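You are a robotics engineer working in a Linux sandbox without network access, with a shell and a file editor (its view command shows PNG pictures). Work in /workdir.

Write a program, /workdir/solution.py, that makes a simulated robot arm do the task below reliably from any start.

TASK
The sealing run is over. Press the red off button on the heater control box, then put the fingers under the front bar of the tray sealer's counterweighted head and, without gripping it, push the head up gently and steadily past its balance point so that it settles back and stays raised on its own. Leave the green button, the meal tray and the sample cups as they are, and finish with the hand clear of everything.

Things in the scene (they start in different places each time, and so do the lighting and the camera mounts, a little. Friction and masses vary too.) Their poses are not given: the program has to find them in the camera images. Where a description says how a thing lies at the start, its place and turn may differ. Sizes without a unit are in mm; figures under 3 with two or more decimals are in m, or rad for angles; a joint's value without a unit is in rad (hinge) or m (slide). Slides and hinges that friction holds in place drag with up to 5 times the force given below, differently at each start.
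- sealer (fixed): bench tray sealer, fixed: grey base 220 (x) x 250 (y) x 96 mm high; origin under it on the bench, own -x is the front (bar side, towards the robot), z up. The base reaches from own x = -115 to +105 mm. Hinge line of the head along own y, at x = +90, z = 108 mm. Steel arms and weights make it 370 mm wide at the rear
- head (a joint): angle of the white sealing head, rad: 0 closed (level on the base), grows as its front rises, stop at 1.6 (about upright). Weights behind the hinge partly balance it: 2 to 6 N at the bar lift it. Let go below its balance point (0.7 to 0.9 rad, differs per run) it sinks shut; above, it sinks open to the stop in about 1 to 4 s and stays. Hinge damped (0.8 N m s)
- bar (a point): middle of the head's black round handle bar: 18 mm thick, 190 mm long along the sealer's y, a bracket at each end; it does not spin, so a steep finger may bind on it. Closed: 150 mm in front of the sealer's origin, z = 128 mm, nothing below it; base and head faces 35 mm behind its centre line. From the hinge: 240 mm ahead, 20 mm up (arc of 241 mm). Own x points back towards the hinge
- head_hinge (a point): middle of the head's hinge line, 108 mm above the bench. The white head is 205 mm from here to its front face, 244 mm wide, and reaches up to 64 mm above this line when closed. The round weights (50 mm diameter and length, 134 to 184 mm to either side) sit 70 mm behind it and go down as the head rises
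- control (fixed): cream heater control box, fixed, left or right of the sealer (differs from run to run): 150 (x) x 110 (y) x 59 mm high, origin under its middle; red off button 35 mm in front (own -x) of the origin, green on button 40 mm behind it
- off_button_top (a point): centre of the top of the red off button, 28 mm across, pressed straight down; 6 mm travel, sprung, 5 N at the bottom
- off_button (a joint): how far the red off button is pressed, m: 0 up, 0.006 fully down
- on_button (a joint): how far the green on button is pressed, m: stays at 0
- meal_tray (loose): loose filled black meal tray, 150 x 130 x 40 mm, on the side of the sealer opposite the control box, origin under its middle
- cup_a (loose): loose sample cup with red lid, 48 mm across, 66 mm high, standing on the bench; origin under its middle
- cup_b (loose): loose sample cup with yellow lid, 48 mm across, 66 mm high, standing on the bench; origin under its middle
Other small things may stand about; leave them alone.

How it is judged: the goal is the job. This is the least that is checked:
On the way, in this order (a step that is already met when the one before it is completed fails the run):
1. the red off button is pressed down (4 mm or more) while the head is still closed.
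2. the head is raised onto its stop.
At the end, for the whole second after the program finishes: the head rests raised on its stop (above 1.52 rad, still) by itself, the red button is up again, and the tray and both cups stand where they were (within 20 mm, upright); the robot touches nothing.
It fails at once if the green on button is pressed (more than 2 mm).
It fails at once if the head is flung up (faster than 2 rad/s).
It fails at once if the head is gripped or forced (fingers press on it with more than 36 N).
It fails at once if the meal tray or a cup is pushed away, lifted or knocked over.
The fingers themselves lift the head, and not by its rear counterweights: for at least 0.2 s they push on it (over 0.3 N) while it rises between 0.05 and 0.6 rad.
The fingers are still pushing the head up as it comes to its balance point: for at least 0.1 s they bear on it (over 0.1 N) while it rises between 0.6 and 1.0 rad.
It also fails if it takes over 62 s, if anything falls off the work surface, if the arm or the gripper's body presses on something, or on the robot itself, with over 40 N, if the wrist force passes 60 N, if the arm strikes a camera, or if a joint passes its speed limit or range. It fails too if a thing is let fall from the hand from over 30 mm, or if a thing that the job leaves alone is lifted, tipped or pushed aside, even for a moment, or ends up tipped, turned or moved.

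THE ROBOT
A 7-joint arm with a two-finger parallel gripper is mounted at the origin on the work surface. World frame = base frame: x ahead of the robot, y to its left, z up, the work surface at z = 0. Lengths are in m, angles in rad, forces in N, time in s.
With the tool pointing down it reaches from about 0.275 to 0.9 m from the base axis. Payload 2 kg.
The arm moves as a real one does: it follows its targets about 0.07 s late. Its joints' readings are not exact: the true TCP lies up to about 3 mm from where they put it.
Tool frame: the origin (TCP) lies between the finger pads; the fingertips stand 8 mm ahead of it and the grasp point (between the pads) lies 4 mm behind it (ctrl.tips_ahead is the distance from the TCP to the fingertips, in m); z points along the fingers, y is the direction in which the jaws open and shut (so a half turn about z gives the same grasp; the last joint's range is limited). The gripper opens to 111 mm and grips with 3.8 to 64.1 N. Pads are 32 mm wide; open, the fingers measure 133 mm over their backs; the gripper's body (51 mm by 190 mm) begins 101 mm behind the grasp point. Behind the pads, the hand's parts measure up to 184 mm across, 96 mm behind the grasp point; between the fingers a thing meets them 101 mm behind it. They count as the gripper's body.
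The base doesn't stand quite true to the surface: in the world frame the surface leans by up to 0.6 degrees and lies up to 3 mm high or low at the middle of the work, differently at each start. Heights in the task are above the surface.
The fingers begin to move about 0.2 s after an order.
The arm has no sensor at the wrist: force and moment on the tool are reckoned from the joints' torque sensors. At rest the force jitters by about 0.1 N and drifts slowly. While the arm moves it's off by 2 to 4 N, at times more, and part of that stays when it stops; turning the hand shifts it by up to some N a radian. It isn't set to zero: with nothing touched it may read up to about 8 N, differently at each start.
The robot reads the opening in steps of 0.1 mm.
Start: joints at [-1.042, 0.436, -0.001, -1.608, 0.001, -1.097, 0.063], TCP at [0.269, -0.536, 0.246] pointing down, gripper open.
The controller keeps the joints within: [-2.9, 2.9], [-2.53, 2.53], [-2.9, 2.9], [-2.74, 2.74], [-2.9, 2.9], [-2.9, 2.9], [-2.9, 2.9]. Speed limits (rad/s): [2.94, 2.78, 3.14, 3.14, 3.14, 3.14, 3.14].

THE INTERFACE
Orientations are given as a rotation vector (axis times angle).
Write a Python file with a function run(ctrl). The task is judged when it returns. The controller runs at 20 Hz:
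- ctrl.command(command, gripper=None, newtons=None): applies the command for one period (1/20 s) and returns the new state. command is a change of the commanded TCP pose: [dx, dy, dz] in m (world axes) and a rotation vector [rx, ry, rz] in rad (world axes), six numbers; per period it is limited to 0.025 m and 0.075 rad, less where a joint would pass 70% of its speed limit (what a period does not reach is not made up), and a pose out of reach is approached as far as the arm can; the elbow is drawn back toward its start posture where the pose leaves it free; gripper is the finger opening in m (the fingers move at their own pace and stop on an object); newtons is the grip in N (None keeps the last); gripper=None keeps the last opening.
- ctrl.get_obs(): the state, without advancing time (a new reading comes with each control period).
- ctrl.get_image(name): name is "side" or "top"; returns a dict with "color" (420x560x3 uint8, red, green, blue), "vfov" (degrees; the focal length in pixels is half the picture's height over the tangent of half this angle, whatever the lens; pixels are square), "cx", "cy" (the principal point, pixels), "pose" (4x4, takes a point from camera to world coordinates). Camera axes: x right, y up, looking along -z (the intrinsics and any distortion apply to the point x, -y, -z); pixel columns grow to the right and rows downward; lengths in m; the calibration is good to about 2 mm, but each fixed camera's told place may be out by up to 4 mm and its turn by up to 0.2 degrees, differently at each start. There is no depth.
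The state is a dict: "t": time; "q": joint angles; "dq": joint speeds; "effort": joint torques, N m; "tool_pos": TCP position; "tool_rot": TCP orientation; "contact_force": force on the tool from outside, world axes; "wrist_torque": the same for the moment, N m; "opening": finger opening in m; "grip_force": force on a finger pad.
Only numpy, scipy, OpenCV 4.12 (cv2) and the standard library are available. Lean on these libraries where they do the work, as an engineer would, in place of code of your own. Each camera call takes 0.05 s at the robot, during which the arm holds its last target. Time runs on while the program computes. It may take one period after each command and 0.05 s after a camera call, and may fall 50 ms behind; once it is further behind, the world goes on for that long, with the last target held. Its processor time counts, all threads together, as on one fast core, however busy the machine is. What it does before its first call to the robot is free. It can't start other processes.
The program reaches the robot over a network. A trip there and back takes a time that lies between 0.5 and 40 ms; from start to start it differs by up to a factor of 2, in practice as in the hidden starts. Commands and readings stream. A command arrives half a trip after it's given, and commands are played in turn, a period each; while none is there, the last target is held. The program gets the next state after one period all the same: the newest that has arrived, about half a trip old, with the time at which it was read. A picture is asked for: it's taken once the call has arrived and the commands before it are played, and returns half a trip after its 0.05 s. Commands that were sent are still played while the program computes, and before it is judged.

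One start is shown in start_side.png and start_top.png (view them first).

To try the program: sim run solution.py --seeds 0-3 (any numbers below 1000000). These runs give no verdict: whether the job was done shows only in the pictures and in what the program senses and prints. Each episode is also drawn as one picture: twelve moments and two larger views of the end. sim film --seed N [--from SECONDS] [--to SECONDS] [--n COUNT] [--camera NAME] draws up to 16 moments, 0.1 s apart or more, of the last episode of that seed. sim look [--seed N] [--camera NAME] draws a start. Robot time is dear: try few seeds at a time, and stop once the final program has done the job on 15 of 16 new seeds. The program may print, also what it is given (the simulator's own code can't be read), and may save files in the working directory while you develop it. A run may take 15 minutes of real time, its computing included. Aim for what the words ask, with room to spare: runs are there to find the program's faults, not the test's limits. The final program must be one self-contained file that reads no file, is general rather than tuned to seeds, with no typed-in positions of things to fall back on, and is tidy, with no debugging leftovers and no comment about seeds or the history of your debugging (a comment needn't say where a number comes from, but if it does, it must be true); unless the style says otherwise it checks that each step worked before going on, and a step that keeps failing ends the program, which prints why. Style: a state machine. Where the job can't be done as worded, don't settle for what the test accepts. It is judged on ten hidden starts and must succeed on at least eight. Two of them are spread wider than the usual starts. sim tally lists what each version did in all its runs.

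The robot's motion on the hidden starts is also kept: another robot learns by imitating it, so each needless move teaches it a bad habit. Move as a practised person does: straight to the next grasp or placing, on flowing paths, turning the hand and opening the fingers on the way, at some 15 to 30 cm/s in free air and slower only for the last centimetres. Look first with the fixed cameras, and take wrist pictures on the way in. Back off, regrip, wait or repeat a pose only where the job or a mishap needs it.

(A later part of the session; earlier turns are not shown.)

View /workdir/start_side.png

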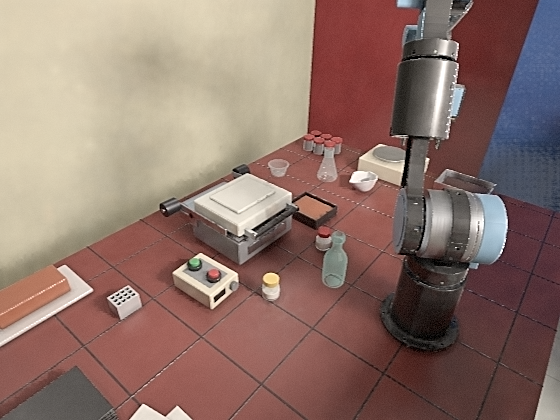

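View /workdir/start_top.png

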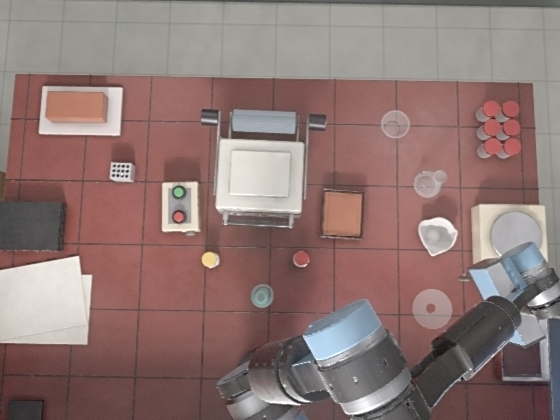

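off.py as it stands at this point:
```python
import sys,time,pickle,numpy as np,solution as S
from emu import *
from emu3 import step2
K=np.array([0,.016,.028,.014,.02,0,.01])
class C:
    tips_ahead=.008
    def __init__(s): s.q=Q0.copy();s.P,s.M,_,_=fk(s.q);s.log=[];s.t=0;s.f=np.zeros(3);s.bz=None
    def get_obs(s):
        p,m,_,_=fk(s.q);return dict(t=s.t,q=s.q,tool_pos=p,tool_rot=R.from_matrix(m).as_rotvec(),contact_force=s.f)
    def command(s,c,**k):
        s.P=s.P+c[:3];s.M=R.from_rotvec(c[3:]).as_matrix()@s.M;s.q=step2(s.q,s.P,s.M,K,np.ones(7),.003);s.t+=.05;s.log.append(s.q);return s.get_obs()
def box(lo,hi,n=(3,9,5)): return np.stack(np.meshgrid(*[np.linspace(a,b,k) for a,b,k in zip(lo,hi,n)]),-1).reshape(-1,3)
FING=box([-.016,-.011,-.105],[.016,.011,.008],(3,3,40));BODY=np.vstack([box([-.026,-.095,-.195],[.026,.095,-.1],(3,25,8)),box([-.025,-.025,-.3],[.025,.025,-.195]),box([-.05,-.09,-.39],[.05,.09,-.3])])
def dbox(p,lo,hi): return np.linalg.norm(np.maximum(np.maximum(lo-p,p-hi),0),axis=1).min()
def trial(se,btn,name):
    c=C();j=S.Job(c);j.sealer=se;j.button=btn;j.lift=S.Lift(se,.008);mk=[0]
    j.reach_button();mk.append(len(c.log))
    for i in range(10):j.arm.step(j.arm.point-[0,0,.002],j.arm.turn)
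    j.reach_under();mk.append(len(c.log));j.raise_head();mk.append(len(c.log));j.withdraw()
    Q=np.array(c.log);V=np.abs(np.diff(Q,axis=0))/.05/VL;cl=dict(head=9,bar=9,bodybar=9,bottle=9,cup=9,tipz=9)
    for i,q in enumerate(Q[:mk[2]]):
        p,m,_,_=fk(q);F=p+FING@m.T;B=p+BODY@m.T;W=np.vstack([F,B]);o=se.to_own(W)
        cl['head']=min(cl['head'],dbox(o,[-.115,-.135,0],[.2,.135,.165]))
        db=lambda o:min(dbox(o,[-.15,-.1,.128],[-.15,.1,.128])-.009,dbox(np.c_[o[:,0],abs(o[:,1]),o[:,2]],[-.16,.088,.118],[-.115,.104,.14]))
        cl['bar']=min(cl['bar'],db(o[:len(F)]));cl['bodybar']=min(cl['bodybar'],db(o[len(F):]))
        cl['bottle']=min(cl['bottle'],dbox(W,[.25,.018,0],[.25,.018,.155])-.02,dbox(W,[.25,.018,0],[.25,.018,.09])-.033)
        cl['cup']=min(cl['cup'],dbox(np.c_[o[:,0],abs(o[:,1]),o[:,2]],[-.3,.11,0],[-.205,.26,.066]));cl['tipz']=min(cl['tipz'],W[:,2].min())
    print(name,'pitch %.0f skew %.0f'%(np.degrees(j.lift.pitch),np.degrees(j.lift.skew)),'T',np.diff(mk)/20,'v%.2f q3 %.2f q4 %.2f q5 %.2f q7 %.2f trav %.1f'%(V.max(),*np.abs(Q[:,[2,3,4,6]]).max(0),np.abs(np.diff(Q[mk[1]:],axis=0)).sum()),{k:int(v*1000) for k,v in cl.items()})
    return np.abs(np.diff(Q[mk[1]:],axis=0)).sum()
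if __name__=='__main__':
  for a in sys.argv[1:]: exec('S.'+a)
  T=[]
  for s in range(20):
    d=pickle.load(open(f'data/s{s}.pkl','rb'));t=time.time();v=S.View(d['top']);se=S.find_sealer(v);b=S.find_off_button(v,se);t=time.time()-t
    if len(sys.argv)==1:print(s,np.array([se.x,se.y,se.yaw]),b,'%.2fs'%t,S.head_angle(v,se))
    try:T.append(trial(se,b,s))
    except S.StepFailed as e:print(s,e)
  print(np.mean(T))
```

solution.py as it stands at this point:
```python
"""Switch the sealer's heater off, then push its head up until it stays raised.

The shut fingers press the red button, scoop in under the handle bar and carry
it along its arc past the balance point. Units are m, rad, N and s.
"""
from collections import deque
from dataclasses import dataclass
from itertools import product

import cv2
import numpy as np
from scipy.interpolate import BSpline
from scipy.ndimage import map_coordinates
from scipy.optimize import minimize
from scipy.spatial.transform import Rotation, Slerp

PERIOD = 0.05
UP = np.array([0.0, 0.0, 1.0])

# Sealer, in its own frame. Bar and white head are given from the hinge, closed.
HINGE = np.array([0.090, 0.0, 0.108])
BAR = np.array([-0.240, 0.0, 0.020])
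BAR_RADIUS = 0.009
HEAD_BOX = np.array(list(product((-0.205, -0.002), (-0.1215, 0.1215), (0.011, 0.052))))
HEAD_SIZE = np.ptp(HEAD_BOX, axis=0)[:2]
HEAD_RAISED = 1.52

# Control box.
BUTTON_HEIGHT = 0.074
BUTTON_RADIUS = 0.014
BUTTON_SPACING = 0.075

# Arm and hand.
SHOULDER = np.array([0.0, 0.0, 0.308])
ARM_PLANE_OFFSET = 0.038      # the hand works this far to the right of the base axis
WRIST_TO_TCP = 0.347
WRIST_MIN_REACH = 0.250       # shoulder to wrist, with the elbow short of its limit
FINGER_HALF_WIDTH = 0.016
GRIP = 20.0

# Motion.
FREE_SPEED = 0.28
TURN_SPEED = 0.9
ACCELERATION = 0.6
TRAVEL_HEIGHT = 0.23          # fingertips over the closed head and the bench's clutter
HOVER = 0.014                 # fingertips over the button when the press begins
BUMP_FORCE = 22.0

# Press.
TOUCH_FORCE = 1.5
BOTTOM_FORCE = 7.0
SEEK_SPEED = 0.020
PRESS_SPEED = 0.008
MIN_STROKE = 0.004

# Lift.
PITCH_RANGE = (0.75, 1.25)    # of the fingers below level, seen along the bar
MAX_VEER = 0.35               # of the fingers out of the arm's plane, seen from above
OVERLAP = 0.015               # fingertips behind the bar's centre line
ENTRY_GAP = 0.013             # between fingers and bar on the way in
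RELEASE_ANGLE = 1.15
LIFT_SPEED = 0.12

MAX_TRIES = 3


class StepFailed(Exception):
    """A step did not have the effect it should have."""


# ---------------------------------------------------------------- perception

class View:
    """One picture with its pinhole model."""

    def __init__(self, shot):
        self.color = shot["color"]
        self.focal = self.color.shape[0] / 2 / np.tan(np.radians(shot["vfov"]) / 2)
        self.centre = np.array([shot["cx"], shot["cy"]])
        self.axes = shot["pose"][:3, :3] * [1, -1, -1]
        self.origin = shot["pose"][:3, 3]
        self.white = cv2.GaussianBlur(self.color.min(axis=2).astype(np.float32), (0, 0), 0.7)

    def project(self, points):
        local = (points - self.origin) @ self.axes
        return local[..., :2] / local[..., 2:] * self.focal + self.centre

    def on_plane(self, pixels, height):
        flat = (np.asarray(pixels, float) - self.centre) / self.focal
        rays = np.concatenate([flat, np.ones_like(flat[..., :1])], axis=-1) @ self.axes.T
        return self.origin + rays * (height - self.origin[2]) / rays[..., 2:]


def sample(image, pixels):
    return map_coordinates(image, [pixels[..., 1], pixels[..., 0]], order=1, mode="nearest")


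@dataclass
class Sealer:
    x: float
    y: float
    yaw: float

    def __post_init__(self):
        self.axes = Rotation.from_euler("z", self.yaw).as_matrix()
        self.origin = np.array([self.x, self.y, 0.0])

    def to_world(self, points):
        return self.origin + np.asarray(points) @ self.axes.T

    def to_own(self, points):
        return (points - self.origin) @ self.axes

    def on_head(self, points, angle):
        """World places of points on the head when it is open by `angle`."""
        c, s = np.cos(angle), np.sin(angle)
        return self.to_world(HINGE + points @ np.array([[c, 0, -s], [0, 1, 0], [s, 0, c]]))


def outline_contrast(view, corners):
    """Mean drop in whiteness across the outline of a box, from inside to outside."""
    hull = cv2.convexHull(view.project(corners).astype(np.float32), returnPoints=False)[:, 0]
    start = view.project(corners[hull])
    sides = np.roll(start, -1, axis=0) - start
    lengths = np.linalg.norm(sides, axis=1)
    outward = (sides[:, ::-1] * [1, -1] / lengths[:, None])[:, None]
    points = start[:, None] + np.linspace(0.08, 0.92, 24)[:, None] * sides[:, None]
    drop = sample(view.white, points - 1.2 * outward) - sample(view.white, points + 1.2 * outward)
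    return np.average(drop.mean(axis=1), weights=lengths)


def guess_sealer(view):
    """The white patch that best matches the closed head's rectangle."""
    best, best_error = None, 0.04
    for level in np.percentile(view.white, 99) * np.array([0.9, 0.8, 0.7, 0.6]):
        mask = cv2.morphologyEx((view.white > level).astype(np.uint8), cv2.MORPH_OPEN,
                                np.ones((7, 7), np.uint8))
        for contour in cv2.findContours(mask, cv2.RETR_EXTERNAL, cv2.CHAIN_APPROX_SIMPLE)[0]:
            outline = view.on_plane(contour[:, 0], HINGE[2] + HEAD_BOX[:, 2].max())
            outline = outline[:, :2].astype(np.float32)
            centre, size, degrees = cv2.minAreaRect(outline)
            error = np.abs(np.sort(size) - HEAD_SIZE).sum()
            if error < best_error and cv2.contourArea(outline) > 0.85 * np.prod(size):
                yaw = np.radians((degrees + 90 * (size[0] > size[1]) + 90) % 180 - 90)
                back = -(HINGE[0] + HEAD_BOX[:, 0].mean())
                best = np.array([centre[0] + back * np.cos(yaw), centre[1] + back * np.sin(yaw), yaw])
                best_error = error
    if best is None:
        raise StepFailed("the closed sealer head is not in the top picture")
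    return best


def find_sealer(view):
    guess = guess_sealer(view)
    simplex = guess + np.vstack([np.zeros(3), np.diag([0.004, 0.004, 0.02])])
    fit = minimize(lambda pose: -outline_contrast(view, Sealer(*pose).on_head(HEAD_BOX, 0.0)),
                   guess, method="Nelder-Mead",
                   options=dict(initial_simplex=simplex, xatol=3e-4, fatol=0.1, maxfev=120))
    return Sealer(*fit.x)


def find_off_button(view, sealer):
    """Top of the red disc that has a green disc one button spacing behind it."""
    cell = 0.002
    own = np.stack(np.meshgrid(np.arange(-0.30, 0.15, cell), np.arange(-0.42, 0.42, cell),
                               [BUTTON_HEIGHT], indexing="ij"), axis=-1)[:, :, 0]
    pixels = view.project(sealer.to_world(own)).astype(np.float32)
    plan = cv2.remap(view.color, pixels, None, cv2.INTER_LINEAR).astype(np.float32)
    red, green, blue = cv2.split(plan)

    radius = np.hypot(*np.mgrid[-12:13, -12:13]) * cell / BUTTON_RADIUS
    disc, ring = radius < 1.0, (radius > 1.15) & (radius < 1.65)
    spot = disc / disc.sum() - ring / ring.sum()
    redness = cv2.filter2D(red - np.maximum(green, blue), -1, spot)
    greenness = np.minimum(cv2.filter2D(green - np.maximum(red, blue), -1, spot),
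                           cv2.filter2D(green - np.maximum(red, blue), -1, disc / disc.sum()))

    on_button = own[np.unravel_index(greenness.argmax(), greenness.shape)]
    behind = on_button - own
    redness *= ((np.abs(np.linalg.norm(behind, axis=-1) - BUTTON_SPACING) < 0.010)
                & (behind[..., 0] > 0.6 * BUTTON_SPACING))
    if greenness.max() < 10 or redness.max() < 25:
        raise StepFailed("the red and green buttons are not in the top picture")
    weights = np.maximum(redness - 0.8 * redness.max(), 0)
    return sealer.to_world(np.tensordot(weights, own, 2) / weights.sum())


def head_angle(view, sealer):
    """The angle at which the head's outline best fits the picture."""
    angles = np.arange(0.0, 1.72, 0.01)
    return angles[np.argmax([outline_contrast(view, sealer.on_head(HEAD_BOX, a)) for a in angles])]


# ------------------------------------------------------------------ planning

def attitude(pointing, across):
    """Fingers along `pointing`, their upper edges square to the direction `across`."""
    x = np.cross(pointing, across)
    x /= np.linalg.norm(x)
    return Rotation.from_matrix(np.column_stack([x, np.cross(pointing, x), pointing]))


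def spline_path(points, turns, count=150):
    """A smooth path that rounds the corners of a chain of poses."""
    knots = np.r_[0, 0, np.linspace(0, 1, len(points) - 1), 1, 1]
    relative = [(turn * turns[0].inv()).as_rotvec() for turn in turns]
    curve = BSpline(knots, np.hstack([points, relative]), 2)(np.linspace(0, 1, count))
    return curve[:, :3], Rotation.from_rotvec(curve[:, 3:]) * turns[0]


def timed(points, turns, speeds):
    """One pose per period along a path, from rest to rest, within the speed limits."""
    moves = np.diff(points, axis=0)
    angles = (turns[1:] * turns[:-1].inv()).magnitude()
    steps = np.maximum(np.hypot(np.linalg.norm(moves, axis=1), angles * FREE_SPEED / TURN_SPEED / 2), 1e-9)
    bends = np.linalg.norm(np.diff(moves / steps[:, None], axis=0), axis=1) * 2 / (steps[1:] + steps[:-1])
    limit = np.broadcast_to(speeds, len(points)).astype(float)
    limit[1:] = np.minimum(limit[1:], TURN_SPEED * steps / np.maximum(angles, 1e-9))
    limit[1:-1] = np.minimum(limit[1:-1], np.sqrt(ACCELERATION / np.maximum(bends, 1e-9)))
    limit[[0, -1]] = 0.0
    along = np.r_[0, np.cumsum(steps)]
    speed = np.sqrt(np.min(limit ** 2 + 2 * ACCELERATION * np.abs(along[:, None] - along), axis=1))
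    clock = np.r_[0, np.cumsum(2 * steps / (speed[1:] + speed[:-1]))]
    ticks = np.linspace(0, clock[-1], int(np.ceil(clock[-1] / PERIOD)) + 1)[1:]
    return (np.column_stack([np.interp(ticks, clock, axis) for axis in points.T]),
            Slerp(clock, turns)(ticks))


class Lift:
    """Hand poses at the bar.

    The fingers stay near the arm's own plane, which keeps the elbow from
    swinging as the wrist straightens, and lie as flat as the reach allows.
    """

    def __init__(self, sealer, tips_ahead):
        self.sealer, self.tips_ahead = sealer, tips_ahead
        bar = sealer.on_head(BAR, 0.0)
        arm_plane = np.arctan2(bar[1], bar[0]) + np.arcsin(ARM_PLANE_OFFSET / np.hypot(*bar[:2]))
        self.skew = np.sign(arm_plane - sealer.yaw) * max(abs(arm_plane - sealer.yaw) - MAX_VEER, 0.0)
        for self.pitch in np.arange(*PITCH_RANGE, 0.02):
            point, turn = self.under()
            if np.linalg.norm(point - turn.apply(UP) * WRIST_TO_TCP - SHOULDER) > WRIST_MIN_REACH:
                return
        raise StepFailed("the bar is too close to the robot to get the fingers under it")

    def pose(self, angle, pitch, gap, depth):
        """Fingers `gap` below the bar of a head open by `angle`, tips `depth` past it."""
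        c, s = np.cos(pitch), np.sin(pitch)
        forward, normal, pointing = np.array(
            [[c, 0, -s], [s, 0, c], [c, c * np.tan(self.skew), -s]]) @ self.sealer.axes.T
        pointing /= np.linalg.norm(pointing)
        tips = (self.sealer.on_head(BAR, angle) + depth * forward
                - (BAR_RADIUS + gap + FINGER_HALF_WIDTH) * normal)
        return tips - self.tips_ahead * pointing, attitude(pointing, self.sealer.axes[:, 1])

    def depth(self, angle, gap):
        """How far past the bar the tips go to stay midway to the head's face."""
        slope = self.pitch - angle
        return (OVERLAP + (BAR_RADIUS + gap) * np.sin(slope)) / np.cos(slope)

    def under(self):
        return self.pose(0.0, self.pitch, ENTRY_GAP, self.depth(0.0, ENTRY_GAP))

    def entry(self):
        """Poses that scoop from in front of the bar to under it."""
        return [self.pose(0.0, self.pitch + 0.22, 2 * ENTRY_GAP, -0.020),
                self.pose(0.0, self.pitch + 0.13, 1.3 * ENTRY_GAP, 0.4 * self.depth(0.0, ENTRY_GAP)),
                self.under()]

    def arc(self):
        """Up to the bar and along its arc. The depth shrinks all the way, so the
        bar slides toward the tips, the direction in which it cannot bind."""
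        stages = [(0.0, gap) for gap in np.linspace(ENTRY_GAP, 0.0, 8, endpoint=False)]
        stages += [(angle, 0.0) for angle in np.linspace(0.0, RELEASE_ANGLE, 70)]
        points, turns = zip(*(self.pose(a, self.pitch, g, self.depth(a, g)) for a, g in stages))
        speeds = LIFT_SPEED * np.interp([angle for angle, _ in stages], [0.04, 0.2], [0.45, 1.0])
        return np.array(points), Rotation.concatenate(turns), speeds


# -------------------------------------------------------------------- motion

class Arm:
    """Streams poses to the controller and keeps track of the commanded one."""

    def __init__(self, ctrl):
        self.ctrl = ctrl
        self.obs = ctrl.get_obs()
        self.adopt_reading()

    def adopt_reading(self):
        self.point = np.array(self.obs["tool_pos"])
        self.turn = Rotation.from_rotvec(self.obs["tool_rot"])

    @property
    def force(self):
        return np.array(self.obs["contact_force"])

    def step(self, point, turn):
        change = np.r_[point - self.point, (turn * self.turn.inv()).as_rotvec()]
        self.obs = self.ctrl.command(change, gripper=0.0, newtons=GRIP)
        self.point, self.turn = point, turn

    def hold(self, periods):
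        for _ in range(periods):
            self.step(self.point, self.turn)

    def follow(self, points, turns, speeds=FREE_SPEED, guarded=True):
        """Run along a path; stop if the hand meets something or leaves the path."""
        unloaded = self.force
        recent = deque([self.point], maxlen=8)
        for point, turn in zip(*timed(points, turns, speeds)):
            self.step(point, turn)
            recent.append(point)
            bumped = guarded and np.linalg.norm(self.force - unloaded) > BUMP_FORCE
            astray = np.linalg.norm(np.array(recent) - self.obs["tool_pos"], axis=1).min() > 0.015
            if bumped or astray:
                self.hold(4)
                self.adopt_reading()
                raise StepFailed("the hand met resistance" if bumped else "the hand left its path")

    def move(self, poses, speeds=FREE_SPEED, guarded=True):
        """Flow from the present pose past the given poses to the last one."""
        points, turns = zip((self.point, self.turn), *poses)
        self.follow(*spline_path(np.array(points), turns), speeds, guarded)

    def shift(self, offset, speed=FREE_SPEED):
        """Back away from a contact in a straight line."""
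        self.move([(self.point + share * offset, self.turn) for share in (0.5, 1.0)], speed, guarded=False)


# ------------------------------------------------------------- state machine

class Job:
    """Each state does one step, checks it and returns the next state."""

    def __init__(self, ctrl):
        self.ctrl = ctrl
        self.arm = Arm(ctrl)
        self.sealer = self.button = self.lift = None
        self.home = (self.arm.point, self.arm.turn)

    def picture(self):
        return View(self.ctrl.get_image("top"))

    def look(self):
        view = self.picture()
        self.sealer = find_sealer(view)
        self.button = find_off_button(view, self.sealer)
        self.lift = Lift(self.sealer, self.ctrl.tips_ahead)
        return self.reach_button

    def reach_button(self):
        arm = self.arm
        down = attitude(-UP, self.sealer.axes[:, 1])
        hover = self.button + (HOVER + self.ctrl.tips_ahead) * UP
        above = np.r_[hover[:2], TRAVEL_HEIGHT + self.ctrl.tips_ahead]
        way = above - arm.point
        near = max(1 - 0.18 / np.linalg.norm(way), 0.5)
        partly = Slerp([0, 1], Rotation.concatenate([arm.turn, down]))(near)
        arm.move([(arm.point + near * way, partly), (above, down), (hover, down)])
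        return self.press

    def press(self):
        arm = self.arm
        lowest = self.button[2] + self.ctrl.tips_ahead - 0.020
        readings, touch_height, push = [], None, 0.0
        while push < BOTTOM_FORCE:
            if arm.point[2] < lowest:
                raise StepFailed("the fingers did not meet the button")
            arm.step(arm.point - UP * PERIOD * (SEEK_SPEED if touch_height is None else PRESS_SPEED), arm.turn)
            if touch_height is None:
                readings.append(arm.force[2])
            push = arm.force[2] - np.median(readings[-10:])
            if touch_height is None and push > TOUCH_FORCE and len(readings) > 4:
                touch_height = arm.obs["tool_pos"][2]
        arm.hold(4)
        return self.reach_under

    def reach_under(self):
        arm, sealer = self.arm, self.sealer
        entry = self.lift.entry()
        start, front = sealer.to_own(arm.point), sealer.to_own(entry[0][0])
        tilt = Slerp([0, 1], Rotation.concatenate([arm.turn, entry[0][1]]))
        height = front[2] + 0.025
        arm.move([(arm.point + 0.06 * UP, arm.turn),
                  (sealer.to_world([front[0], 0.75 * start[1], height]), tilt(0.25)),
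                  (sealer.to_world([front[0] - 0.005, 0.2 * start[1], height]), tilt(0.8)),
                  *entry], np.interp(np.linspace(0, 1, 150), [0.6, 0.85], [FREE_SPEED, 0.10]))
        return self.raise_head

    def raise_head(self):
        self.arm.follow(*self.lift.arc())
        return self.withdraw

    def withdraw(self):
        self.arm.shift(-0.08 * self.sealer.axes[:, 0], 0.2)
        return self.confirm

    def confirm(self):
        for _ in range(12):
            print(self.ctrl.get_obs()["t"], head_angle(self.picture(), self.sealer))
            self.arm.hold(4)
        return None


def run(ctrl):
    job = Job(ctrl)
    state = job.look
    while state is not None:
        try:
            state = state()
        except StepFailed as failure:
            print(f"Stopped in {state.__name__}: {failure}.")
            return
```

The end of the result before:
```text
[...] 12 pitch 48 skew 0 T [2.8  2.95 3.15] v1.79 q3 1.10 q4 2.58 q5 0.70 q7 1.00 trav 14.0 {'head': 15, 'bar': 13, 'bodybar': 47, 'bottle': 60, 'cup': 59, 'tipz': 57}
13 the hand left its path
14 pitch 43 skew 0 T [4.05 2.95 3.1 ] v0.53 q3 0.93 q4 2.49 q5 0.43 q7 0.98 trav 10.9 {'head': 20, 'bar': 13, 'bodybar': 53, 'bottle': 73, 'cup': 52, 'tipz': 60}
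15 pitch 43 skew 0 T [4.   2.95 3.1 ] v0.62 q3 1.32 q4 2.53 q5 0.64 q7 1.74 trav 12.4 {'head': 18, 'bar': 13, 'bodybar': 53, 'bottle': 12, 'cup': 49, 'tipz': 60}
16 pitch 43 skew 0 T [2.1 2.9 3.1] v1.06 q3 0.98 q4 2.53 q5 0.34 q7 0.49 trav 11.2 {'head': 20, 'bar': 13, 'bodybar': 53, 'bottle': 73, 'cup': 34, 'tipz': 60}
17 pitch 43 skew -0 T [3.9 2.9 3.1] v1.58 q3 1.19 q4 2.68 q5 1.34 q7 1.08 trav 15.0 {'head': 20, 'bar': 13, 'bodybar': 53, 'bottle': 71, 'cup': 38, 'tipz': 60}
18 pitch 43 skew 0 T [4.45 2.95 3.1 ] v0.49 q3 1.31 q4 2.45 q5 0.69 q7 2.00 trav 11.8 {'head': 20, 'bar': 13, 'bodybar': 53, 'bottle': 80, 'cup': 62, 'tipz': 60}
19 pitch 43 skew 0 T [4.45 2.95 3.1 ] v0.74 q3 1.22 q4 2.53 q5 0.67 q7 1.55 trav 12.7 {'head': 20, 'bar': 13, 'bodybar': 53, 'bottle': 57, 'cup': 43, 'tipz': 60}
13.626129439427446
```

```bash
cd /workdir; python - <<'E'
s=open('solution.py').read()
a=s.index("        bar = sealer.on_head(BAR, 0.0)\n");b=s.index("        for self.pitch in")
s=s[:a]+s[b:]
s=s.replace('''        forward, normal, pointing = np.array(
            [[c, 0, -s], [s, 0, c], [c, c * np.tan(self.skew), -s]]) @ self.sealer.axes.T
        pointing /= np.linalg.norm(pointing)
''','''        forward, normal = np.array([[c, 0, -s], [s, 0, c]]) @ self.sealer.axes.T
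''').replace('''        return tips - self.tips_ahead * pointing, attitude(pointing, self.sealer.axes[:, 1])
''','''        across = self.sealer.axes[:, 1]
        skew = np.clip(arm_bearing(tips) - self.sealer.yaw + BIAS, -MAX_SKEW, MAX_SKEW)
        self.skew = skew
        pointing = forward + c * np.tan(skew) * across
        pointing /= np.linalg.norm(pointing)
        return tips - self.tips_ahead * pointing, attitude(pointing, across)
''').replace('''def spline_path''','''def arm_bearing(point):
    """Direction of the arm's plane when the hand is at `point`."""
    return np.arctan2(point[1], point[0]) + np.arcsin(ARM_PLANE_OFFSET / np.hypot(*point[:2]))


def spline_path''').replace("MAX_VEER = 0.35               # of the fingers out of the arm's plane, seen from above","MAX_SKEW = 0.45               # of the fingers from square to the bar, seen from above\nBIAS=0\nMODE=0")
s=s.replace('''        arm.move([(arm.point + 0.06 * UP, arm.turn),
                  (sealer.to_world([front[0], 0.75 * start[1], height]), tilt(0.25)),
                  (sealer.to_world([front[0] - 0.005, 0.2 * start[1], height]), tilt(0.8)),
                  *entry]''','''        def leaning(point, share):
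            lean = share * np.arccos(-entry[0][1].apply(UP)[2])
            b = arm_bearing(point)
            return point, attitude(np.array([np.sin(lean) * np.cos(b), np.sin(lean) * np.sin(b), -np.cos(lean)]), sealer.axes[:, 1])
        a,b=[(.25,.8),(.5,1),(.8,1.1),(0.1,.5)][MODE]
        arm.move([(arm.point + 0.06 * UP, arm.turn),
                  leaning(sealer.to_world([front[0], 0.75 * start[1], height]), a),
                  leaning(sealer.to_world([front[0] - 0.005, 0.2 * start[1], height]), b),
                  *entry]''')
open('solution.py','w').write(s)
s=open('off.py').read()
s=s.replace("V.max(),","V.max(),").replace("'T',np.diff(mk)/20,","'T',np.diff(mk)/20,'vat',V.max(1).argmax()-mk[2],")
open('off.py','w').write(s)
E
export OMP_NUM_THREADS=1; for v in "MAX_SKEW=.45" "MAX_SKEW=.6" "BIAS=.1" "BIAS=-.1"; do (python off.py $v > "o_$v.txt" &) ; done; sleep 25; for f in o_*; do echo $f; cut -c1-170 $f; done; rm o_*
```

```text
o_BIAS=-.1.txt
0 pitch 53 skew 7 T [2.35 3.   3.25] vat -22 v0.99 q3 0.79 q4 2.61 q5 0.42 q7 0.73 trav 12.6 {'head': 16, 'bar': 12, 'bodybar': 28, 'bottle': 65, 'cup': 47, 'tipz': 50}
1 pitch 43 skew -15 T [2.45 2.95 3.1 ] vat -23 v0.55 q3 0.64 q4 2.61 q5 0.38 q7 0.48 trav 10.0 {'head': 18, 'bar': 13, 'bodybar': 33, 'bottle': 59, 'cup': 44, 'tipz': 58}
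2 pitch 43 skew 23 T [2.45 2.9  3.1 ] vat -24 v0.85 q3 0.88 q4 2.57 q5 0.37 q7 0.55 trav 10.3 {'head': 17, 'bar': 13, 'bodybar': 24, 'bottle': 43, 'cup': 35, 'tipz': 58}
3 pitch 52 skew -12 T [2.6  3.05 3.25] vat -22 v0.85 q3 0.75 q4 2.62 q5 0.24 q7 0.48 trav 11.6 {'head': 18, 'bar': 12, 'bodybar': 27, 'bottle': 67, 'cup': 53, 'tipz': 51}
4 pitch 52 skew 10 T [2.3  3.   3.25] vat -22 v1.05 q3 0.92 q4 2.62 q5 0.35 q7 0.72 trav 12.6 {'head': 18, 'bar': 12, 'bodybar': 26, 'bottle': 65, 'cup': 53, 'tipz': 51}
5 pitch 54 skew -8 T [4.05 3.   3.3 ] vat -21 v0.44 q3 0.72 q4 2.62 q5 0.28 q7 0.74 trav 11.0 {'head': 19, 'bar': 12, 'bodybar': 29, 'bottle': 66, 'cup': 35, 'tipz': 49}
6 pitch 58 skew 14 T [4.15 3.1  3.35] vat 74 v0.36 q3 0.75 q4 2.62 q5 0.32 q7 1.00 trav 11.1 {'head': 18, 'bar': 12, 'bodybar': 14, 'bottle': 50, 'cup': 48, 'tipz': 43}
7 pitch 60 skew 10 T [2.1  3.15 3.45] vat -20 v1.02 q3 0.63 q4 2.62 q5 0.61 q7 1.00 trav 13.0 {'head': 19, 'bar': 12, 'bodybar': 14, 'bottle': 59, 'cup': 52, 'tipz': 40}
8 pitch 50 skew 10 T [3.85 3.   3.2 ] vat 71 v0.42 q3 0.94 q4 2.62 q5 0.25 q7 0.87 trav 10.6 {'head': 18, 'bar': 12, 'bodybar': 29, 'bottle': 78, 'cup': 52, 'tipz': 54}
9 pitch 53 skew -17 T [3.6  3.05 3.25] vat -22 v0.44 q3 0.72 q4 2.63 q5 0.20 q7 0.49 trav 10.5 {'head': 18, 'bar': 12, 'bodybar': 20, 'bottle': 53, 'cup': 48, 'tipz': 50}
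10 pitch 44 skew 11 T [2.3 2.9 3.1] vat -23 v0.65 q3 0.91 q4 2.64 q5 0.41 q7 0.25 trav 10.4 {'head': 17, 'bar': 13, 'bodybar': 34, 'bottle': 69, 'cup': 44, 'tipz': 58}
11 pitch 44 skew 7 T [3.95 2.95 3.1 ] vat -23 v0.41 q3 0.88 q4 2.61 q5 0.28 q7 0.85 trav 10.1 {'head': 18, 'bar': 13, 'bodybar': 39, 'bottle': 73, 'cup': 37, 'tipz': 58}
12 pitch 50 skew 6 T [2.8 3.  3.2] vat -23 v0.98 q3 0.93 q4 2.62 q5 0.25 q7 0.51 trav 11.9 {'head': 15, 'bar': 12, 'bodybar': 34, 'bottle': 67, 'cup': 57, 'tipz': 54}
13 pitch 54 skew -11 T [2.75 3.05 3.3 ] vat -21 v0.88 q3 0.71 q4 2.62 q5 0.39 q7 0.44 trav 12.0 {'head': 13, 'bar': 12, 'bodybar': 25, 'bottle': 66, 'cup': 56, 'tipz': 49
14 pitch 43 skew 6 T [4.05 2.95 3.1 ] vat -23 v0.42 q3 0.75 q4 2.56 q5 0.23 q7 0.79 trav 9.4 {'head': 19, 'bar': 13, 'bodybar': 42, 'bottle': 71, 'cup': 52, 'tipz': 59}
15 pitch 58 skew 21 T [4.   3.1  3.35] vat 74 v0.43 q3 0.84 q4 2.61 q5 0.37 q7 1.08 trav 12.3 {'head': 18, 'bar': 12, 'bodybar': 11, 'bottle': 43, 'cup': 42, 'tipz': 43}
16 pitch 43 skew 5 T [2.1 2.9 3.1] vat -23 v0.56 q3 0.82 q4 2.61 q5 0.39 q7 0.15 trav 9.8 {'head': 19, 'bar': 13, 'bodybar': 42, 'bottle': 74, 'cup': 34, 'tipz': 59}
17 pitch 43 skew -16 T [3.9 2.9 3.1] vat -23 v0.43 q3 0.58 q4 2.56 q5 0.22 q7 0.46 trav 8.9 {'head': 18, 'bar': 13, 'bodybar': 31, 'bottle': 64, 'cup': 38, 'tipz': 58}
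18 pitch 56 skew 26 T [4.45 3.1  3.3 ] vat -23 v0.83 q3 1.25 q4 2.58 q5 0.34 q7 1.36 trav 13.2 {'head': 18, 'bar': 12, 'bodybar': 13, 'bottle': 42, 'cup': 42, 'tipz': 46}
19 pitch 51 skew 15 T [4.45 3.   3.2 ] vat 71 v0.45 q3 0.97 q4 2.62 q5 0.24 q7 1.04 trav 11.1 {'head': 18, 'bar': 12, 'bodybar': 22, 'bottle': 55, 'cup': 43, 'tipz': 52}
11.136418616594074
o_BIAS=.1.txt
0 pitch 53 skew 19 T [2.35 3.   3.25] vat -19 v1.36 q3 0.88 q4 2.74 q5 2.36 q7 2.39 trav 16.0 {'head': 8, 'bar': 4, 'bodybar': 11, 'bottle': 72, 'cup': 46, 'tipz': 52}
1 pitch 43 skew -3 T [2.45 2.95 3.1 ] vat -21 v0.41 q3 0.64 q4 2.66 q5 1.20 q7 0.98 trav 10.9 {'head': 19, 'bar': 13, 'bodybar': 46, 'bottle': 66, 'cup': 49, 'tipz': 60}
2 pitch 43 skew 26 T [2.45 2.9  3.1 ] vat -24 v0.85 q3 0.75 q4 2.57 q5 0.35 q7 0.55 trav 10.8 {'head': 17, 'bar': 13, 'bodybar': 24, 'bottle': 43, 'cup': 35, 'tipz': 58}
3 pitch 50 skew -1 T [2.6 3.  3.2] vat -20 v0.90 q3 0.64 q4 2.73 q5 2.23 q7 1.98 trav 14.1 {'head': 19, 'bar': 13, 'bodybar': 41, 'bottle': 60, 'cup': 54, 'tipz': 55}
4 pitch 53 skew 21 T [2.3  3.05 3.25] vat 40 v0.62 q3 0.35 q4 2.70 q5 2.38 q7 2.41 trav 12.6 {'head': 18, 'bar': 12, 'bodybar': 16, 'bottle': 68, 'cup': 42, 'tipz': 49}
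5 pitch 53 skew 4 T [4.05 3.   3.25] vat -18 v1.10 q3 0.88 q4 2.74 q5 2.36 q7 2.21 trav 17.6 {'head': 15, 'bar': 8, 'bodybar': 33, 'bottle': 66, 'cup': 35, 'tipz': 53}
6 pitch 58 skew 26 T [4.15 3.1  3.35] vat 36 v1.85 q3 0.39 q4 2.66 q5 2.58 q7 2.68 trav 14.1 {'head': 18, 'bar': 12, 'bodybar': 11, 'bottle': 50, 'cup': 42, 'tipz': 43}
7 pitch 61 skew 22 T [2.1  3.15 3.5 ] vat 33 v1.18 q3 1.07 q4 2.69 q5 2.44 q7 2.59 trav 15.0 {'head': 18, 'bar': 12, 'bodybar': 8, 'bottle': 61, 'cup': 42, 'tipz': 37}
8 pitch 50 skew 21 T [3.85 3.   3.2 ] vat -22 v0.59 q3 0.30 q4 2.70 q5 2.02 q7 2.05 trav 12.8 {'head': 17, 'bar': 12, 'bodybar': 19, 'bottle': 78, 'cup': 40, 'tipz': 52}
9 pitch 51 skew -5 T [3.6 3.  3.2] vat -19 v1.30 q3 0.83 q4 2.74 q5 2.28 q7 1.98 trav 16.8 {'head': 14, 'bar': 8, 'bodybar': 30, 'bottle': 53, 'cup': 54, 'tipz': 55}
10 pitch 45 skew 22 T [2.3  2.95 3.15] vat -20 v0.39 q3 0.41 q4 2.70 q5 1.11 q7 1.22 trav 10.1 {'head': 17, 'bar': 13, 'bodybar': 22, 'bottle': 73, 'cup': 36, 'tipz': 56}
11 pitch 43 skew 18 T [3.95 2.95 3.1 ] vat -23 v0.47 q3 0.33 q4 2.69 q5 0.91 q7 0.97 trav 10.3 {'head': 17, 'bar': 13, 'bodybar': 28, 'bottle': 71, 'cup': 37, 'tipz': 58}
12 pitch 50 skew 18 T [2.8 3.  3.2] vat -21 v1.36 q3 0.72 q4 2.74 q5 2.10 q7 2.09 trav 13.6 {'head': 15, 'bar': 12, 'bodybar': 23, 'bottle': 69, 'cup': 45, 'tipz': 53}
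13 pitch 53 skew 1 T [2.75 3.   3.25] vat 35 v0.75 q3 0.81 q4 2.73 q5 2.41 q7 2.20 trav 15.2 {'head': 13, 'bar': 12, 'bodybar': 38, 'bottle': 63, 'cup': 60, 'tipz': 51}
14 pitch 43 skew 17 T [4.05 2.95 3.1 ] vat -23 v0.46 q3 0.42 q4 2.63 q5 0.83 q7 0.92 trav 10.1 {'head': 17, 'bar': 13, 'bodybar': 29, 'bottle': 71, 'cup': 41, 'tipz': 58}
15 pitch 58 skew 26 T [4.   3.1  3.35] vat 74 v0.47 q3 0.80 q4 2.61 q5 0.33 q7 1.08 trav 12.6 {'head': 18, 'bar': 12, 'bodybar': 11, 'bottle': 43, 'cup': 42, 'tipz': 43}
16 pitch 43 skew 17 T [2.1 2.9 3.1] vat -22 v0.50 q3 0.47 q4 2.69 q5 0.87 q7 0.96 trav 10.0 {'head': 17, 'bar': 13, 'bodybar': 29, 'bottle': 78, 'cup': 34, 'tipz': 58}
17 pitch 43 skew -5 T [3.9 2.9 3.1] vat -23 v0.39 q3 0.62 q4 2.60 q5 1.19 q7 0.94 trav 10.5 {'head': 19, 'bar': 13, 'bodybar': 44, 'bottle': 67, 'cup': 38, 'tipz': 59}
18 pitch 56 skew 26 T [4.45 3.1  3.3 ] vat -23 v0.83 q3 1.25 q4 2.58 q5 0.34 q7 1.36 trav 13.2 {'head': 18, 'bar': 12, 'bodybar': 13, 'bottle': 42, 'cup': 42, 'tipz': 46}
19 pitch 52 skew 26 T [4.45 3.   3.25] vat 44 v0.97 q3 0.46 q4 2.64 q5 2.18 q7 2.28 trav 13.3 {'head': 18, 'bar': 12, 'bodybar': 17, 'bottle': 59, 'cup': 41, 'tipz': 50}
12.98073625107983
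o_MAX_SKEW=.45.txt
0 pitch 53 skew 13 T [2.35 3.   3.25] vat 39 v0.44 q3 0.20 q4 2.66 q5 0.13 q7 0.42 trav 9.1 {'head': 16, 'bar': 12, 'bodybar': 23, 'bottle': 65, 'cup': 47, 'tipz': 50}
1 pitch 43 skew -9 T [2.45 2.95 3.1 ] vat 72 v2.75 q3 0.45 q4 2.64 q5 0.56 q7 0.71 trav 11.1 {'head': 18, 'bar': 13, 'bodybar': 39, 'bottle': 62, 'cup': 49, 'tipz': 59}
2 pitch 43 skew 26 T [2.45 2.9  3.1 ] vat -24 v0.85 q3 0.75 q4 2.57 q5 0.35 q7 0.55 trav 10.8 {'head': 17, 'bar': 13, 'bodybar': 24, 'bottle': 43, 'cup': 35, 'tipz': 58}
3 pitch 51 skew -6 T [2.6 3.  3.2] vat -23 v0.33 q3 0.29 q4 2.66 q5 0.18 q7 0.48 trav 8.5 {'head': 19, 'bar': 12, 'bodybar': 34, 'bottle': 64, 'cup': 54, 'tipz': 53}
4 pitch 53 skew 16 T [2.3  3.05 3.25] vat -22 v0.36 q3 0.19 q4 2.66 q5 0.14 q7 0.45 trav 9.0 {'head': 18, 'bar': 12, 'bodybar': 20, 'bottle': 68, 'cup': 48, 'tipz': 50}
5 pitch 54 skew -2 T [4.05 3.   3.3 ] vat -26 v0.32 q3 0.54 q4 2.66 q5 0.25 q7 0.74 trav 8.0 {'head': 19, 'bar': 12, 'bodybar': 35, 'bottle': 66, 'cup': 35, 'tipz': 50}
6 pitch 58 skew 20 T [4.15 3.1  3.35] vat 36 v0.54 q3 0.39 q4 2.66 q5 0.20 q7 1.00 trav 9.1 {'head': 18, 'bar': 12, 'bodybar': 11, 'bottle': 50, 'cup': 42, 'tipz': 43}
7 pitch 60 skew 16 T [2.1  3.15 3.45] vat 34 v0.54 q3 0.20 q4 2.66 q5 0.23 q7 0.61 trav 9.8 {'head': 18, 'bar': 12, 'bodybar': 11, 'bottle': 59, 'cup': 47, 'tipz': 39}
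8 pitch 50 skew 15 T [3.85 3.   3.2 ] vat -21 v0.34 q3 0.30 q4 2.66 q5 0.25 q7 0.87 trav 9.0 {'head': 18, 'bar': 12, 'bodybar': 24, 'bottle': 78, 'cup': 46, 'tipz': 53}
9 pitch 52 skew -11 T [3.6  3.   3.25] vat -25 v0.35 q3 0.41 q4 2.67 q5 0.19 q7 0.49 trav 8.4 {'head': 18, 'bar': 12, 'bodybar': 26, 'bottle': 50, 'cup': 53, 'tipz': 51}
10 pitch 45 skew 17 T [2.3  2.95 3.15] vat 70 v0.57 q3 0.56 q4 2.67 q5 0.12 q7 0.37 trav 8.8 {'head': 17, 'bar': 13, 'bodybar': 27, 'bottle': 73, 'cup': 42, 'tipz': 57}
11 pitch 44 skew 13 T [3.95 2.95 3.1 ] vat 69 v0.50 q3 0.49 q4 2.65 q5 0.18 q7 0.85 trav 9.2 {'head': 18, 'bar': 13, 'bodybar': 33, 'bottle': 73, 'cup': 37, 'tipz': 58}
12 pitch 51 skew 12 T [2.8 3.  3.2] vat -23 v0.41 q3 0.27 q4 2.65 q5 0.15 q7 0.34 trav 8.8 {'head': 15, 'bar': 12, 'bodybar': 27, 'bottle': 71, 'cup': 52, 'tipz': 52}
13 pitch 54 skew -5 T [2.75 3.05 3.3 ] vat 37 v0.37 q3 0.30 q4 2.65 q5 0.18 q7 0.44 trav 8.9 {'head': 13, 'bar': 12, 'bodybar': 31, 'bottle': 66, 'cup': 60, 'tipz': 49}
14 pitch 43 skew 11 T [4.05 2.95 3.1 ] vat -23 v0.43 q3 0.34 q4 2.60 q5 0.19 q7 0.79 trav 8.6 {'head': 18, 'bar': 13, 'bodybar': 36, 'bottle': 71, 'cup': 47, 'tipz': 59}
15 pitch 58 skew 26 T [4.   3.1  3.35] vat 74 v0.47 q3 0.80 q4 2.61 q5 0.33 q7 1.08 trav 12.6 {'head': 18, 'bar': 12, 'bodybar': 11, 'bottle': 43, 'cup': 42, 'tipz': 43}
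16 pitch 43 skew 11 T [2.1 2.9 3.1] vat -23 v0.40 q3 0.38 q4 2.66 q5 0.14 q7 0.15 trav 8.1 {'head': 18, 'bar': 13, 'bodybar': 36, 'bottle': 75, 'cup': 34, 'tipz': 59}
17 pitch 43 skew -10 T [3.9 2.9 3.1] vat 71 v0.82 q3 0.47 q4 2.59 q5 0.45 q7 0.46 trav 9.6 {'head': 18, 'bar': 13, 'bodybar': 37, 'bottle': 65, 'cup': 38, 'tipz': 59}
18 pitch 56 skew 26 T [4.45 3.1  3.3 ] vat -23 v0.83 q3 1.25 q4 2.58 q5 0.34 q7 1.36 trav 13.2 {'head': 18, 'bar': 12, 'bodybar': 13, 'bottle': 42, 'cup': 42, 'tipz': 46}
19 pitch 52 skew 21 T [4.45 3.   3.25] vat 44 v0.53 q3 0.46 q4 2.64 q5 0.24 q7 1.04 trav 9.9 {'head': 18, 'bar': 12, 'bodybar': 17, 'bottle': 59, 'cup': 41, 'tipz': 50}
9.5171408657021
o_MAX_SKEW=.6.txt
0 pitch 53 skew 13 T [2.35 3.   3.25] vat 39 v0.44 q3 0.20 q4 2.66 q5 0.13 q7 0.42 trav 9.1 {'head': 16, 'bar': 12, 'bodybar': 23, 'bottle': 65, 'cup': 47, 'tipz': 50}
1 pitch 43 skew -9 T [2.45 2.95 3.1 ] vat 72 v2.75 q3 0.45 q4 2.64 q5 0.56 q7 0.71 trav 11.1 {'head': 18, 'bar': 13, 'bodybar': 39, 'bottle': 62, 'cup': 49, 'tipz': 59}
2 pitch 43 skew 29 T [2.45 2.95 3.1 ] vat 69 v0.52 q3 0.53 q4 2.66 q5 0.29 q7 0.42 trav 9.6 {'head': 16, 'bar': 13, 'bodybar': 17, 'bottle': 38, 'cup': 24, 'tipz': 57}
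3 pitch 51 skew -6 T [2.6 3.  3.2] vat -23 v0.33 q3 0.29 q4 2.66 q5 0.18 q7 0.48 trav 8.5 {'head': 19, 'bar': 12, 'bodybar': 34, 'bottle': 64, 'cup': 54, 'tipz': 53}
4 pitch 53 skew 16 T [2.3  3.05 3.25] vat -22 v0.36 q3 0.19 q4 2.66 q5 0.14 q7 0.45 trav 9.0 {'head': 18, 'bar': 12, 'bodybar': 20, 'bottle': 68, 'cup': 48, 'tipz': 50}
5 pitch 54 skew -2 T [4.05 3.   3.3 ] vat -26 v0.32 q3 0.54 q4 2.66 q5 0.25 q7 0.74 trav 8.0 {'head': 19, 'bar': 12, 'bodybar': 35, 'bottle': 66, 'cup': 35, 'tipz': 50}
6 pitch 59 skew 20 T [4.15 3.15 3.4 ] vat -20 v0.30 q3 0.39 q4 2.66 q5 0.20 q7 1.00 trav 8.6 {'head': 18, 'bar': 12, 'bodybar': 10, 'bottle': 52, 'cup': 42, 'tipz': 41}
7 pitch 60 skew 16 T [2.1  3.15 3.45] vat 34 v0.54 q3 0.20 q4 2.66 q5 0.23 q7 0.61 trav 9.8 {'head': 18, 'bar': 12, 'bodybar': 11, 'bottle': 59, 'cup': 47, 'tipz': 39}
8 pitch 50 skew 15 T [3.85 3.   3.2 ] vat -21 v0.34 q3 0.30 q4 2.66 q5 0.25 q7 0.87 trav 9.0 {'head': 18, 'bar': 12, 'bodybar': 24, 'bottle': 78, 'cup': 46, 'tipz': 53}
9 pitch 52 skew -11 T [3.6  3.   3.25] vat -25 v0.35 q3 0.41 q4 2.67 q5 0.19 q7 0.49 trav 8.4 {'head': 18, 'bar': 12, 'bodybar': 26, 'bottle': 50, 'cup': 53, 'tipz': 51}
10 pitch 45 skew 17 T [2.3  2.95 3.15] vat 70 v0.57 q3 0.56 q4 2.67 q5 0.12 q7 0.37 trav 8.8 {'head': 17, 'bar': 13, 'bodybar': 27, 'bottle': 73, 'cup': 42, 'tipz': 57}
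11 pitch 44 skew 13 T [3.95 2.95 3.1 ] vat 69 v0.50 q3 0.49 q4 2.65 q5 0.18 q7 0.85 trav 9.2 {'head': 18, 'bar': 13, 'bodybar': 33, 'bottle': 73, 'cup': 37, 'tipz': 58}
12 pitch 51 skew 12 T [2.8 3.  3.2] vat -23 v0.41 q3 0.27 q4 2.65 q5 0.15 q7 0.34 trav 8.8 {'head': 15, 'bar': 12, 'bodybar': 27, 'bottle': 71, 'cup': 52, 'tipz': 52}
13 pitch 54 skew -5 T [2.75 3.05 3.3 ] vat 37 v0.37 q3 0.30 q4 2.65 q5 0.18 q7 0.44 trav 8.9 {'head': 13, 'bar': 12, 'bodybar': 31, 'bottle': 66, 'cup': 60, 'tipz': 49}
14 pitch 43 skew 11 T [4.05 2.95 3.1 ] vat -23 v0.43 q3 0.34 q4 2.60 q5 0.19 q7 0.79 trav 8.6 {'head': 18, 'bar': 13, 'bodybar': 36, 'bottle': 71, 'cup': 47, 'tipz': 59}
15 pitch 61 skew 27 T [4.   3.15 3.5 ] vat -21 v0.33 q3 0.31 q4 2.64 q5 0.16 q7 1.08 trav 8.9 {'head': 18, 'bar': 12, 'bodybar': 4, 'bottle': 49, 'cup': 32, 'tipz': 36}
16 pitch 43 skew 11 T [2.1 2.9 3.1] vat -23 v0.40 q3 0.38 q4 2.66 q5 0.14 q7 0.15 trav 8.1 {'head': 18, 'bar': 13, 'bodybar': 36, 'bottle': 75, 'cup': 34, 'tipz': 59}
17 pitch 43 skew -10 T [3.9 2.9 3.1] vat 71 v0.82 q3 0.47 q4 2.59 q5 0.45 q7 0.46 trav 9.6 {'head': 18, 'bar': 13, 'bodybar': 37, 'bottle': 65, 'cup': 38, 'tipz': 59}
18 pitch 60 skew 34 T [4.45 3.15 3.45] vat 76 v0.55 q3 0.85 q4 2.60 q5 0.37 q7 1.23 trav 13.5 {'head': 18, 'bar': 12, 'bodybar': 5, 'bottle': 31, 'cup': 32, 'tipz': 38}
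19 pitch 52 skew 21 T [4.45 3.   3.25] vat -21 v0.33 q3 0.46 q4 2.66 q5 0.25 q7 1.04 trav 9.2 {'head': 18, 'bar': 12, 'bodybar': 16, 'bottle': 59, 'cup': 40, 'tipz': 50}
9.222051547162312
```

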